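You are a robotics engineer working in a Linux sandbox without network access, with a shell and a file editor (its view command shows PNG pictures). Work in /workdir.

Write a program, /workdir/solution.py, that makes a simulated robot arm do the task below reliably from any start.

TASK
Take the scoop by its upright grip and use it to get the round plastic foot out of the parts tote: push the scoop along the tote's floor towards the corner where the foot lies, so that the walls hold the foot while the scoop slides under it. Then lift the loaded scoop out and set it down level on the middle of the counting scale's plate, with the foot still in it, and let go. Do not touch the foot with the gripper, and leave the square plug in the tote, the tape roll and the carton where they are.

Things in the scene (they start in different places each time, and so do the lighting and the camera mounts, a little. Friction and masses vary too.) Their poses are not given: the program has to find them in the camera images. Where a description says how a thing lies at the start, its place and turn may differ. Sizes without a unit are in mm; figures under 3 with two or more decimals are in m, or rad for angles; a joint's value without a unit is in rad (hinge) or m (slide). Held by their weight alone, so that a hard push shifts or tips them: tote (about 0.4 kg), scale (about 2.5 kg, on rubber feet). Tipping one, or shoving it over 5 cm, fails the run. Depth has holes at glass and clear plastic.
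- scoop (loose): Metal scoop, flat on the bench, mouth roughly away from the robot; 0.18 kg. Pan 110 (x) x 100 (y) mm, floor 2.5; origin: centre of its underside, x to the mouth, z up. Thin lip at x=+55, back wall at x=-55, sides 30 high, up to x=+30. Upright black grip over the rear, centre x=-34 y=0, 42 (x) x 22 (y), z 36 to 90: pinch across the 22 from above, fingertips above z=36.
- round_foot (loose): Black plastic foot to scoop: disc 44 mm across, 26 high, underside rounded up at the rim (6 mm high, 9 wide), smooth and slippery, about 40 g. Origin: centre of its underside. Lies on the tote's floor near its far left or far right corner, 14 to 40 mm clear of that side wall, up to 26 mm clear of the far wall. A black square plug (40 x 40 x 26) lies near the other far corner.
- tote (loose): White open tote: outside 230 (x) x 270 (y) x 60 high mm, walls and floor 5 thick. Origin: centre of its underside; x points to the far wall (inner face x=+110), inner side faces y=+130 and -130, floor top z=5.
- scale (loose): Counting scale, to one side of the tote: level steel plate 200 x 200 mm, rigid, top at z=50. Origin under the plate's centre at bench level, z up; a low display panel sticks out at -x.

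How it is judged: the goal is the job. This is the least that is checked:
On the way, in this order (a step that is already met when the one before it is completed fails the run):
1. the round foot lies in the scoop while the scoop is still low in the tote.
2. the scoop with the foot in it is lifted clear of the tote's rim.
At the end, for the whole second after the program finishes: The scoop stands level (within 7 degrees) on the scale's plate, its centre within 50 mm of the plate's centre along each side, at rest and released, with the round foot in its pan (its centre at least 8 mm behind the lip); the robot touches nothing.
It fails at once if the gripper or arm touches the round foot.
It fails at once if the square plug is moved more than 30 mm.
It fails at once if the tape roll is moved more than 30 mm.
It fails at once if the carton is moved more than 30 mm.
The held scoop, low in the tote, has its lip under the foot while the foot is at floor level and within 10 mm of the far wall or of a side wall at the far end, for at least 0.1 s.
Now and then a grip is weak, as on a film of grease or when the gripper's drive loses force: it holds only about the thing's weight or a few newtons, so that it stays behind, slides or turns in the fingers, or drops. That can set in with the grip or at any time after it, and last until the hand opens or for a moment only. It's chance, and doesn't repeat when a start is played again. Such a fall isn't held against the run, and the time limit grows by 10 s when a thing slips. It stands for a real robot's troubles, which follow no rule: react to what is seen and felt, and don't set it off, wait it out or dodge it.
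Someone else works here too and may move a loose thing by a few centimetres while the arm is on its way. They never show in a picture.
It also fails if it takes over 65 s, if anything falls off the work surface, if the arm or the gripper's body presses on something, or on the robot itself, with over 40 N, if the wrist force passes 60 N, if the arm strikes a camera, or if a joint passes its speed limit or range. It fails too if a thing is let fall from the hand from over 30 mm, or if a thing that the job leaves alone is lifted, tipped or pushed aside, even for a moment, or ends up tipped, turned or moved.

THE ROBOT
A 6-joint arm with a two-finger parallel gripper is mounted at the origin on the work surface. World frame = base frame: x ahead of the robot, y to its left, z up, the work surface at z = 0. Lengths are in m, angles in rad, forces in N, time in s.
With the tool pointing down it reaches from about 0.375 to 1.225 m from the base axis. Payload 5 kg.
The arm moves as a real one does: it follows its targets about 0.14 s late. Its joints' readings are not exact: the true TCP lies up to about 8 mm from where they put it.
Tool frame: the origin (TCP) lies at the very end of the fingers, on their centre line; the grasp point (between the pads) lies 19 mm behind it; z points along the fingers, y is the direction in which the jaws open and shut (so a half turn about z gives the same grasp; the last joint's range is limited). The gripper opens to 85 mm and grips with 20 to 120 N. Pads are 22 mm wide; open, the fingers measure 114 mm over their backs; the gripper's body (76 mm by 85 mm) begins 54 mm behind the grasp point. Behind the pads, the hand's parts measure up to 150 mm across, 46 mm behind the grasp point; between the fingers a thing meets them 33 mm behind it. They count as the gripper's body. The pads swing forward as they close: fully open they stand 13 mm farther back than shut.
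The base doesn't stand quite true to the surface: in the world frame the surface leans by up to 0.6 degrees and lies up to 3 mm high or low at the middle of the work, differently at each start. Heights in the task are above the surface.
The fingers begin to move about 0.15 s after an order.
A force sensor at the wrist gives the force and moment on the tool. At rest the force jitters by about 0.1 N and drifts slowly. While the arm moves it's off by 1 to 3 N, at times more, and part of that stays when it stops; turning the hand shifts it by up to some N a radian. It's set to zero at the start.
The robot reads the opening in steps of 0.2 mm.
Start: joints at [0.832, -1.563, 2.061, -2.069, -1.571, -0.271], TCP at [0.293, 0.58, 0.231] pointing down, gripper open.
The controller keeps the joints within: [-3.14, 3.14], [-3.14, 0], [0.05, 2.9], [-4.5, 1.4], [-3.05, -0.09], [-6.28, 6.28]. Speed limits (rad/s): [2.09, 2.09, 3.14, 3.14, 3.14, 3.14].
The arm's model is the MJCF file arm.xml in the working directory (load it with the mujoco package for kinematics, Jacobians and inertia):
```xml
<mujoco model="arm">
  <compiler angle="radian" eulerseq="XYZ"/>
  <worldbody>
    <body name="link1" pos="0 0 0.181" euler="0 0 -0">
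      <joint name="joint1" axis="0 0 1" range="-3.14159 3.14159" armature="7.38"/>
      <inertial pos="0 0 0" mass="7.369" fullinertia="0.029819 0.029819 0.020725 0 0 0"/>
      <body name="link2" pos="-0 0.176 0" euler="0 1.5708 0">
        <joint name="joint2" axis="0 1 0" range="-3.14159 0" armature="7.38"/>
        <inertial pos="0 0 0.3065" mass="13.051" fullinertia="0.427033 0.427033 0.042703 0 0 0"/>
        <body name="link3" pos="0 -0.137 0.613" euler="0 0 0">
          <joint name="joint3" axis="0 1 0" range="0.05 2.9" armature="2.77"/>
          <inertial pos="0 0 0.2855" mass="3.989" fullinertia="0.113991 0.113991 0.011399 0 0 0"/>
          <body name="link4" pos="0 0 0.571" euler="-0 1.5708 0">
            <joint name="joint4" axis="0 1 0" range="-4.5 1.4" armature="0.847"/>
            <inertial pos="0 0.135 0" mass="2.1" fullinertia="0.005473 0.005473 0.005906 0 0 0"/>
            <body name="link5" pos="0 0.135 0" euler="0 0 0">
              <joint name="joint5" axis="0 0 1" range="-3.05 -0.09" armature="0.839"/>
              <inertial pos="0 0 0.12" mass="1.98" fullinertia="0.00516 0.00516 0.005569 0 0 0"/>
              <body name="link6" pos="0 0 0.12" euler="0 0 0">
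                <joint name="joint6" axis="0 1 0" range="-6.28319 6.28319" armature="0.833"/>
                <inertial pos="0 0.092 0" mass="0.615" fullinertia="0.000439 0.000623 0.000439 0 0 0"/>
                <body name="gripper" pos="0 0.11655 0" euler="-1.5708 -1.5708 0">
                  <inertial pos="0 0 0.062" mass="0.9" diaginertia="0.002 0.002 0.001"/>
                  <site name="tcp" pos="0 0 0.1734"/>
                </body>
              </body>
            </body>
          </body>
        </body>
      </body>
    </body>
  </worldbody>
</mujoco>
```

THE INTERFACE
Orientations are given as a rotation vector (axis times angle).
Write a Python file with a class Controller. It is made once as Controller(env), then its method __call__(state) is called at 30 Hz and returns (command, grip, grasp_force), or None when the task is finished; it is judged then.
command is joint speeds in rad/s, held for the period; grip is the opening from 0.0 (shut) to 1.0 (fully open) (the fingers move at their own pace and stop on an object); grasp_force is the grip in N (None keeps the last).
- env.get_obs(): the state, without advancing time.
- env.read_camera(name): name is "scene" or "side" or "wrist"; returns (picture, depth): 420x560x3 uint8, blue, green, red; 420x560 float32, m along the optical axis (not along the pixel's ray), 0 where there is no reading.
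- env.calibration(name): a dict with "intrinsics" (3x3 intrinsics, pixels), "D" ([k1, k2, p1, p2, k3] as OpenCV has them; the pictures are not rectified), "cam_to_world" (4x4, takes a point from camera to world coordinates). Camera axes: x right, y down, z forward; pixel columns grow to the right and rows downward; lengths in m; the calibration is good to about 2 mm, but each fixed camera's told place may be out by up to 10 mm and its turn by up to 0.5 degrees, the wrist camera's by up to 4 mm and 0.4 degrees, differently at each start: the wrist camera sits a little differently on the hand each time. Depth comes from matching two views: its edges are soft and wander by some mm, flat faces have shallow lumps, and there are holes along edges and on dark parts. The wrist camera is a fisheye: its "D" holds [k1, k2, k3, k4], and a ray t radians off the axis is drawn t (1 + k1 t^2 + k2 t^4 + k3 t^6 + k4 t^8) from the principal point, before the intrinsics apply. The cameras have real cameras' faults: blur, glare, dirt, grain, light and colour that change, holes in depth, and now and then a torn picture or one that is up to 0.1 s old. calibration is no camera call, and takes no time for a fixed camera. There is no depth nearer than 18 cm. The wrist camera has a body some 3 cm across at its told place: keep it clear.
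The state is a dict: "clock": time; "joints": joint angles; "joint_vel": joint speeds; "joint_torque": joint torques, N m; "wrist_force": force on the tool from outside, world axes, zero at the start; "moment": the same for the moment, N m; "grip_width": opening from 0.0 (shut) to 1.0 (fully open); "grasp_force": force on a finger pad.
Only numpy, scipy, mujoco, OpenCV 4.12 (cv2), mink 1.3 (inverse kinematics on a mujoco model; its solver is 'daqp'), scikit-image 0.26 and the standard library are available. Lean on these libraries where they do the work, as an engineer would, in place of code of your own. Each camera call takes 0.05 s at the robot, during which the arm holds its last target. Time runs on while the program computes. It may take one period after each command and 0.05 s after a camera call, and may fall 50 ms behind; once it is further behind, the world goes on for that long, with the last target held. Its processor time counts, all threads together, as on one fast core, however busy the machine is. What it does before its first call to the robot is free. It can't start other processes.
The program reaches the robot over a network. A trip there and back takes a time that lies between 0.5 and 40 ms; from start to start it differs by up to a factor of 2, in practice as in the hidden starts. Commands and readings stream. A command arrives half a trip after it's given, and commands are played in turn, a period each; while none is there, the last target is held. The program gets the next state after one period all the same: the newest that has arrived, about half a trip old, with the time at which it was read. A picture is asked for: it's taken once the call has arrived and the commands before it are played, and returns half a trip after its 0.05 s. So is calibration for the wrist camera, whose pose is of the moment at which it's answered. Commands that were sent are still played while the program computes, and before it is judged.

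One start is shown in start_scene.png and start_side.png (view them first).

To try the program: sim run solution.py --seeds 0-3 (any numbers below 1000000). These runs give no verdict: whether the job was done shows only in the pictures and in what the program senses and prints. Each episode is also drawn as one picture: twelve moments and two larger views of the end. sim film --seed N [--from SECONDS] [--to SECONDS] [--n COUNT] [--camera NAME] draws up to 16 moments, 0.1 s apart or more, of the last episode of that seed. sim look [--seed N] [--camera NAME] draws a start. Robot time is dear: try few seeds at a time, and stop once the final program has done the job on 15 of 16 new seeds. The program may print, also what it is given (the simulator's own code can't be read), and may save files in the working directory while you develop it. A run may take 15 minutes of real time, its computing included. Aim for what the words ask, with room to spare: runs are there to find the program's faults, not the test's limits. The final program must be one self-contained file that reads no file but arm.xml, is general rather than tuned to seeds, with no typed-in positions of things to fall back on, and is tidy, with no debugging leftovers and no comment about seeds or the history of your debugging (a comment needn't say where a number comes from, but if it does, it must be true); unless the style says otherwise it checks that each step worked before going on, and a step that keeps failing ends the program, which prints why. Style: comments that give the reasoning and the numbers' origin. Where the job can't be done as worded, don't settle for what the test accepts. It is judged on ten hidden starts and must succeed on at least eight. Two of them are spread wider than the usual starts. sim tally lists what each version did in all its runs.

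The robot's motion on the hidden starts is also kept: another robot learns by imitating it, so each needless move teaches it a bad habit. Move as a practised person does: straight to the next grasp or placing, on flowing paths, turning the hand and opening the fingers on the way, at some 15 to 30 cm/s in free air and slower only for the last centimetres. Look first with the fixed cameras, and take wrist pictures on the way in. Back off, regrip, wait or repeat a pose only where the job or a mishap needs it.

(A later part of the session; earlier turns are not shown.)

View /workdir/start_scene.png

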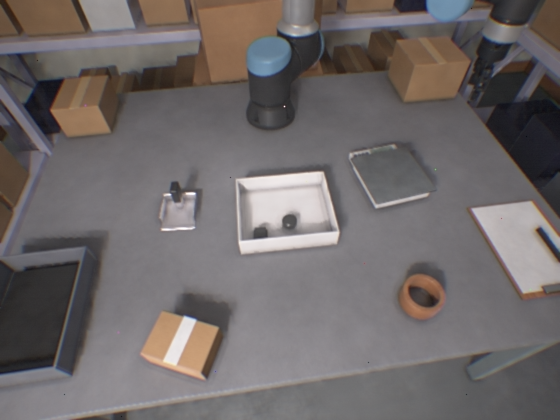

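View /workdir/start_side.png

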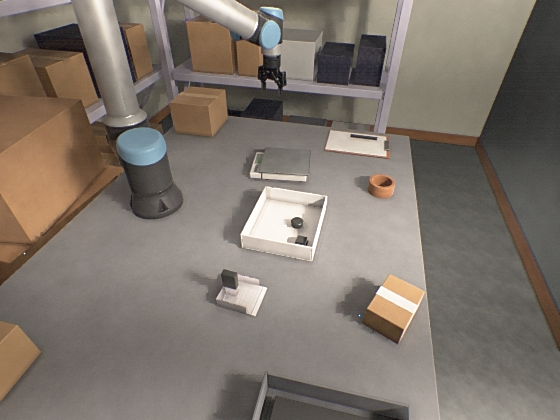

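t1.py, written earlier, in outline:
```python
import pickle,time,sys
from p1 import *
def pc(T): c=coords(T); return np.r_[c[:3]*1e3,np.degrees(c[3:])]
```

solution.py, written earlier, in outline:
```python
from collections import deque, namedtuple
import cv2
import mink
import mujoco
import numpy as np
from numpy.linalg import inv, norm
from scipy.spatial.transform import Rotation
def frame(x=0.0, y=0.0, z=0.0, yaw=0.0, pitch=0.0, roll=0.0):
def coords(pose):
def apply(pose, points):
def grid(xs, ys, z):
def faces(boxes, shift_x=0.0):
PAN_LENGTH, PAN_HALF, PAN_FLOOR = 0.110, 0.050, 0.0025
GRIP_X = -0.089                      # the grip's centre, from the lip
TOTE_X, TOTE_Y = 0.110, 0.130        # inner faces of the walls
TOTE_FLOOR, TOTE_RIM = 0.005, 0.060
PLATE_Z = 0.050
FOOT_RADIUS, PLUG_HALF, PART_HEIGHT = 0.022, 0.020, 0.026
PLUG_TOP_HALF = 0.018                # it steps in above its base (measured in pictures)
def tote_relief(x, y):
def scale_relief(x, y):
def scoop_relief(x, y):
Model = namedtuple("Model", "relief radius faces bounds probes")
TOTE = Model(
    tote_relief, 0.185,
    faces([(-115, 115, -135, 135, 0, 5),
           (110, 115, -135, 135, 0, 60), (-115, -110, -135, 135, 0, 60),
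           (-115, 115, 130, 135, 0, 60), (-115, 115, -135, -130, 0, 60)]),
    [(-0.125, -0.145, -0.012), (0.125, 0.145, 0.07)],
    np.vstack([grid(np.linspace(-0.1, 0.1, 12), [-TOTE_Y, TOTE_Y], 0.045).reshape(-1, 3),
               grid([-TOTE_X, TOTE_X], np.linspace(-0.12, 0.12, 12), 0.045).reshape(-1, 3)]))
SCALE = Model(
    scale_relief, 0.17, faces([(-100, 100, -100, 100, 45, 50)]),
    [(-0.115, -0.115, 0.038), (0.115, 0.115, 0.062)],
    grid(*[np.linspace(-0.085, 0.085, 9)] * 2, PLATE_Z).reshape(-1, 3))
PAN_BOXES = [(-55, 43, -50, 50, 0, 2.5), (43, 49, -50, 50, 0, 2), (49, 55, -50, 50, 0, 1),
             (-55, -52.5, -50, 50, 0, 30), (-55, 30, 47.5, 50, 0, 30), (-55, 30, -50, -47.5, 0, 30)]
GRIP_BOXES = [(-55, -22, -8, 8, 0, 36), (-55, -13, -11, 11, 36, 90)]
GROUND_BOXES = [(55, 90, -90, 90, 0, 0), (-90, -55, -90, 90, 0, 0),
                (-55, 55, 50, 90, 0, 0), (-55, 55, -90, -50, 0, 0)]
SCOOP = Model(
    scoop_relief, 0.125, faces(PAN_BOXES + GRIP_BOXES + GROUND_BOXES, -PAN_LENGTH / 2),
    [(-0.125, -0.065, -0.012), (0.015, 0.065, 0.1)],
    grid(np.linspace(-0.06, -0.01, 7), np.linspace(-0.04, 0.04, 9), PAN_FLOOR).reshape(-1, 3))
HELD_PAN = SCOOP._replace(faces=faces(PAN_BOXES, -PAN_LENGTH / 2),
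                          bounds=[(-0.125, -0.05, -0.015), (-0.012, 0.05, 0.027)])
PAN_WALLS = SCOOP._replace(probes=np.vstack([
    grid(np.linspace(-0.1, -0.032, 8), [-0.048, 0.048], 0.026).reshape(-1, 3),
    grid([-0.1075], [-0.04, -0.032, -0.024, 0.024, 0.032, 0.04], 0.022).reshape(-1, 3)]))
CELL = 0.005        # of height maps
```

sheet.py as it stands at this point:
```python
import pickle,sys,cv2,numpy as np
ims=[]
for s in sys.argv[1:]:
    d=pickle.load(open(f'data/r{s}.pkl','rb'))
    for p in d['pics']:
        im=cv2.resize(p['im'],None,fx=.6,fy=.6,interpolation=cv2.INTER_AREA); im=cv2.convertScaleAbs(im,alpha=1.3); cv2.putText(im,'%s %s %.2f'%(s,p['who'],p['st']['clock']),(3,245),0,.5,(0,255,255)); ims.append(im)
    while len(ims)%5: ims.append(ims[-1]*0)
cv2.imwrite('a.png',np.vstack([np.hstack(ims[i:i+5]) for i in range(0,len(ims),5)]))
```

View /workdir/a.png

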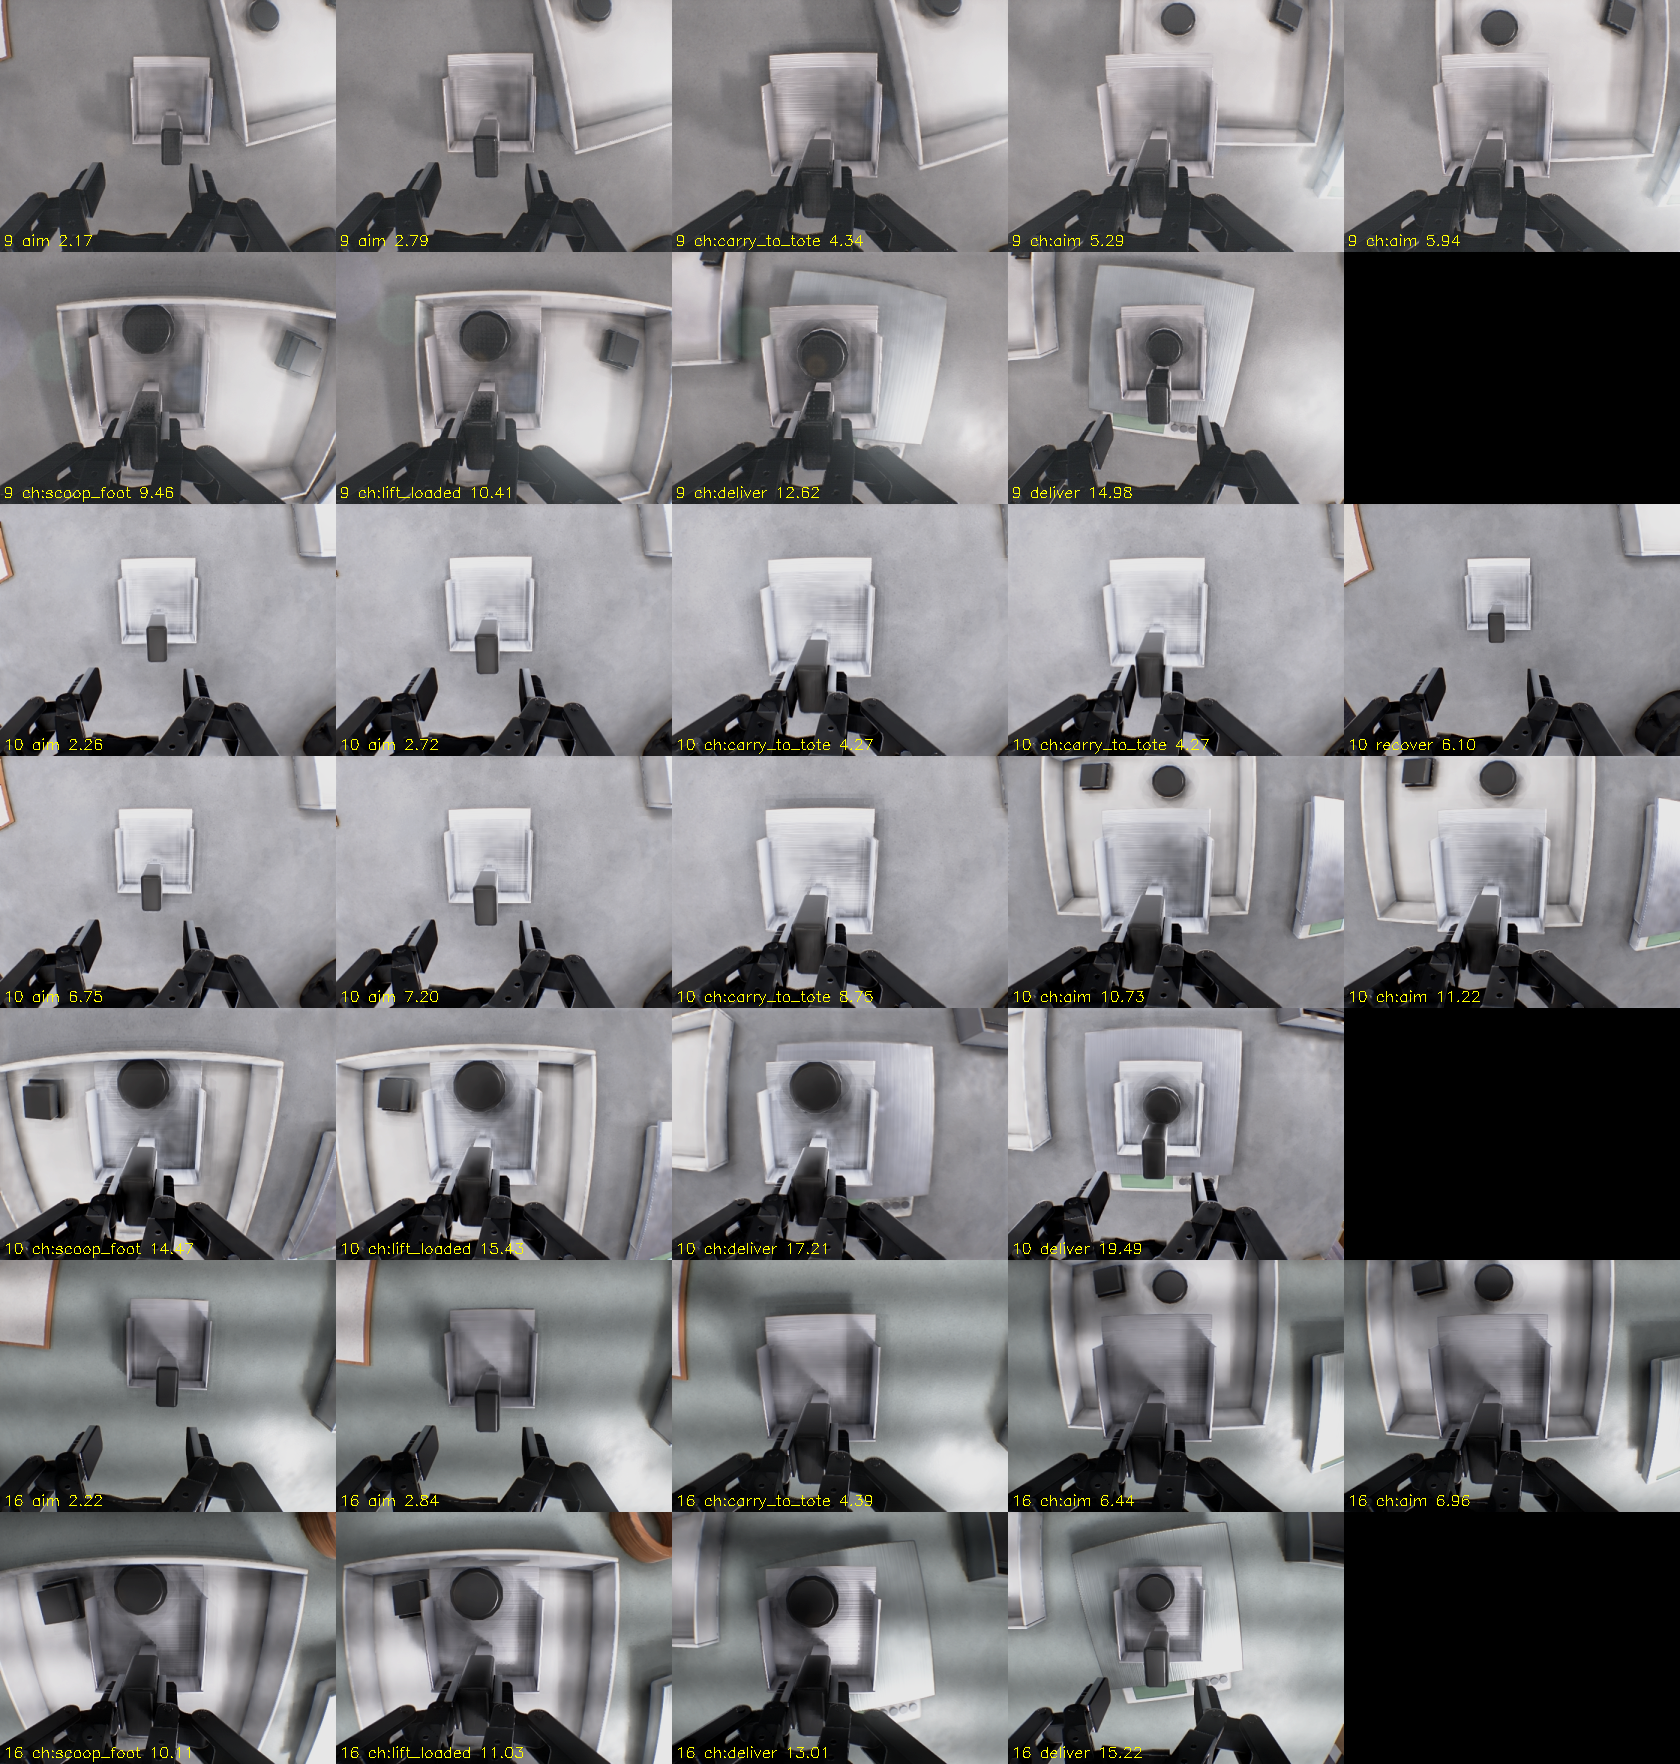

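```bash
cd /workdir; cat > an.py <<'E'
import pickle,sys
from solution import *
from t1 import pc,pp
for s in sys.argv[1:]:
    d=pickle.load(open(f'data/r{s}.pkl','rb')); L=Lens(d['cal'],True); P=d['pics']; log=d['log']; V=lambda p:View(L,p['im'],p['dep'],p['pose']); S=lambda p:p['pose']@inv(d['mount'])@p['hold']
    last=lambda w:([p for p in P if p['who']==w] or [None])[-1]
    pu=[l for l in log if l['step'].endswith('push')]
    if not pu or not last('deliver'): print(s,'incomplete'); continue
    T=pu[0]['tote']; z=[pc(inv(T)@l['hand']@l['hold'])[2] for l in pu[5:]]
    a=[p for p in P if p['who']=='ch:aim']; f=lambda p:(lambda r:r if r is None else r*1e3)(foot_in_pan(V(p),S(p)))
    p=last('ch:lift_loaded'); T2=refine(V(p),TOTE,T); e=last('deliver'); v=V(e); sc=refine(v,SCOOP,e['scoop']); K=locate(v,SCALE,e['scale'],.2,ceiling=.07)
    g=[p for p in P if p['who']=='aim'][-1]; lane=pc(inv(T)@pu[-1]['hand']@pu[-1]['hold'])[1]; pl=e['plug']
    lg=[l for l in log if l['step']=='deliver/let_go'][4]
    print(s,'n',len(P),'floor z %.1f..%.1f'%(min(z),max(z)),'plate z %.1f'%(pc(inv(e['scale'])@lg['hand']@last('ch:deliver')['hold'])[2]-50),'hold',pc(p['hold'])[:3],'foot',f(last('ch:scoop_foot')),f(last('ch:deliver')),foot_in_pan(v,sc)*1e3,'tote moved',pc(inv(T)@T2)[[0,1,3]],'on plate',pc(inv(K)@sc@frame(-.055))[[0,1]],'plug gap %.0f'%(abs(pl[1][1]*1e3-lane)-50-pl[2]*1e3),
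      'sup %.2f %.2f %.2f %.2f'%(V(g).support(PAN_WALLS,P[P.index(g)+1]['scoop'] if 0 else locate(V(g),SCOOP,g['scoop'],.3),.012),V(a[-1]).support(TOTE,T),V(last('ch:deliver')).support(SCOOP,S(last('ch:deliver'))),v.support(PAN_WALLS,sc,.012)),'%.2f %.2f'%(v.support(SCOOP,sc),V(last('ch:deliver')).support(SCALE,e['scale'])))
E
sed -i "s/P\[P.index(g)+1\]\['scoop'\] if 0 else //" an.py; export OMP_NUM_THREADS=1 OPENBLAS_NUM_THREADS=1; python an.py 9 10 11 12 13 14 15 16
```

```text
9 n 9 floor z 3.2..3.7 plate z -0.8 hold [-0.4 -1.5 -2.3] foot [-19.5   1. ] [-42.   -0.5] [-48.   -3.5] tote moved [-1.4 -0.1  0.3] on plate [0.2 4.1] plug gap 76 sup 0.77 0.40 0.63 0.77 0.70 0.48
10 n 14 floor z 3.6..3.8 plate z 0.2 hold [ 0.   1.3 -1.9] foot [-18.    2.5] [-22.5   2.5] [-51.   -3.5] tote moved [-0.  -0.3  0.2] on plate [-2.7  2.7] plug gap 27 sup 0.73 0.58 0.60 0.68 0.73 0.44
11 n 9 floor z 6.9..7.2 plate z 0.5 hold [ 0.4 -1.3 -2. ] foot [-19.5   1. ] [-34.5   1. ] [-39.  -2.] tote moved [-0.6 -0.1  0.1] on plate [ 1.2 -1.3] plug gap 27 sup 0.55 0.48 0.54 0.59 0.60 0.38
12 n 9 floor z 4.0..4.2 plate z -0.5 hold [-0.2 -0.3 -0.4] foot [-16.5   1. ] [-28.5   1. ] [-39.  -2.] tote moved [-1.   0.4  0.2] on plate [0.9 3. ] plug gap 42 sup 0.68 0.52 0.56 0.73 0.63 0.47
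13 n 9 floor z 3.7..4.1 plate z -0.5 hold [-1.  -2.  -1.7] foot [-18.   1.] [-36.   1.] [-40.5  -2. ] tote moved [0.  0.6 0.1] on plate [-0.8 -5.1] plug gap 51 sup 0.50 0.46 0.54 0.68 0.63 0.44
14 n 9 floor z 4.1..4.3 plate z -0.2 hold [ 0.5 -1.3 -1.6] foot [-18.   1.] [-36.   -3.5] [-36.   -3.5] tote moved [-0.1  0.5  0. ] on plate [-0.4 -1.9] plug gap 41 sup 0.73 0.42 0.59 0.64 0.59 0.26
15 n 9 floor z 3.8..4.1 plate z 0.0 hold [ 1.3  2.7 -2.4] foot [-18.   1.] [-40.5   5.5] [-45.   7.] tote moved [-0.8  0.3  0.1] on plate [-0.6  2. ] plug gap 17 sup 0.77 0.56 0.63 0.82 0.63 0.41
16 n 9 floor z 4.2..4.4 plate z 0.3 hold [-1.6  0.2  1.9] foot [-18.    5.5] [-28.5   5.5] [-28.5   5.5] tote moved [-0.7  0.2  0.1] on plate [ 1.8 -0.6] plug gap 6 sup 0.68 0.56 0.59 0.55 0.62 0.36
```

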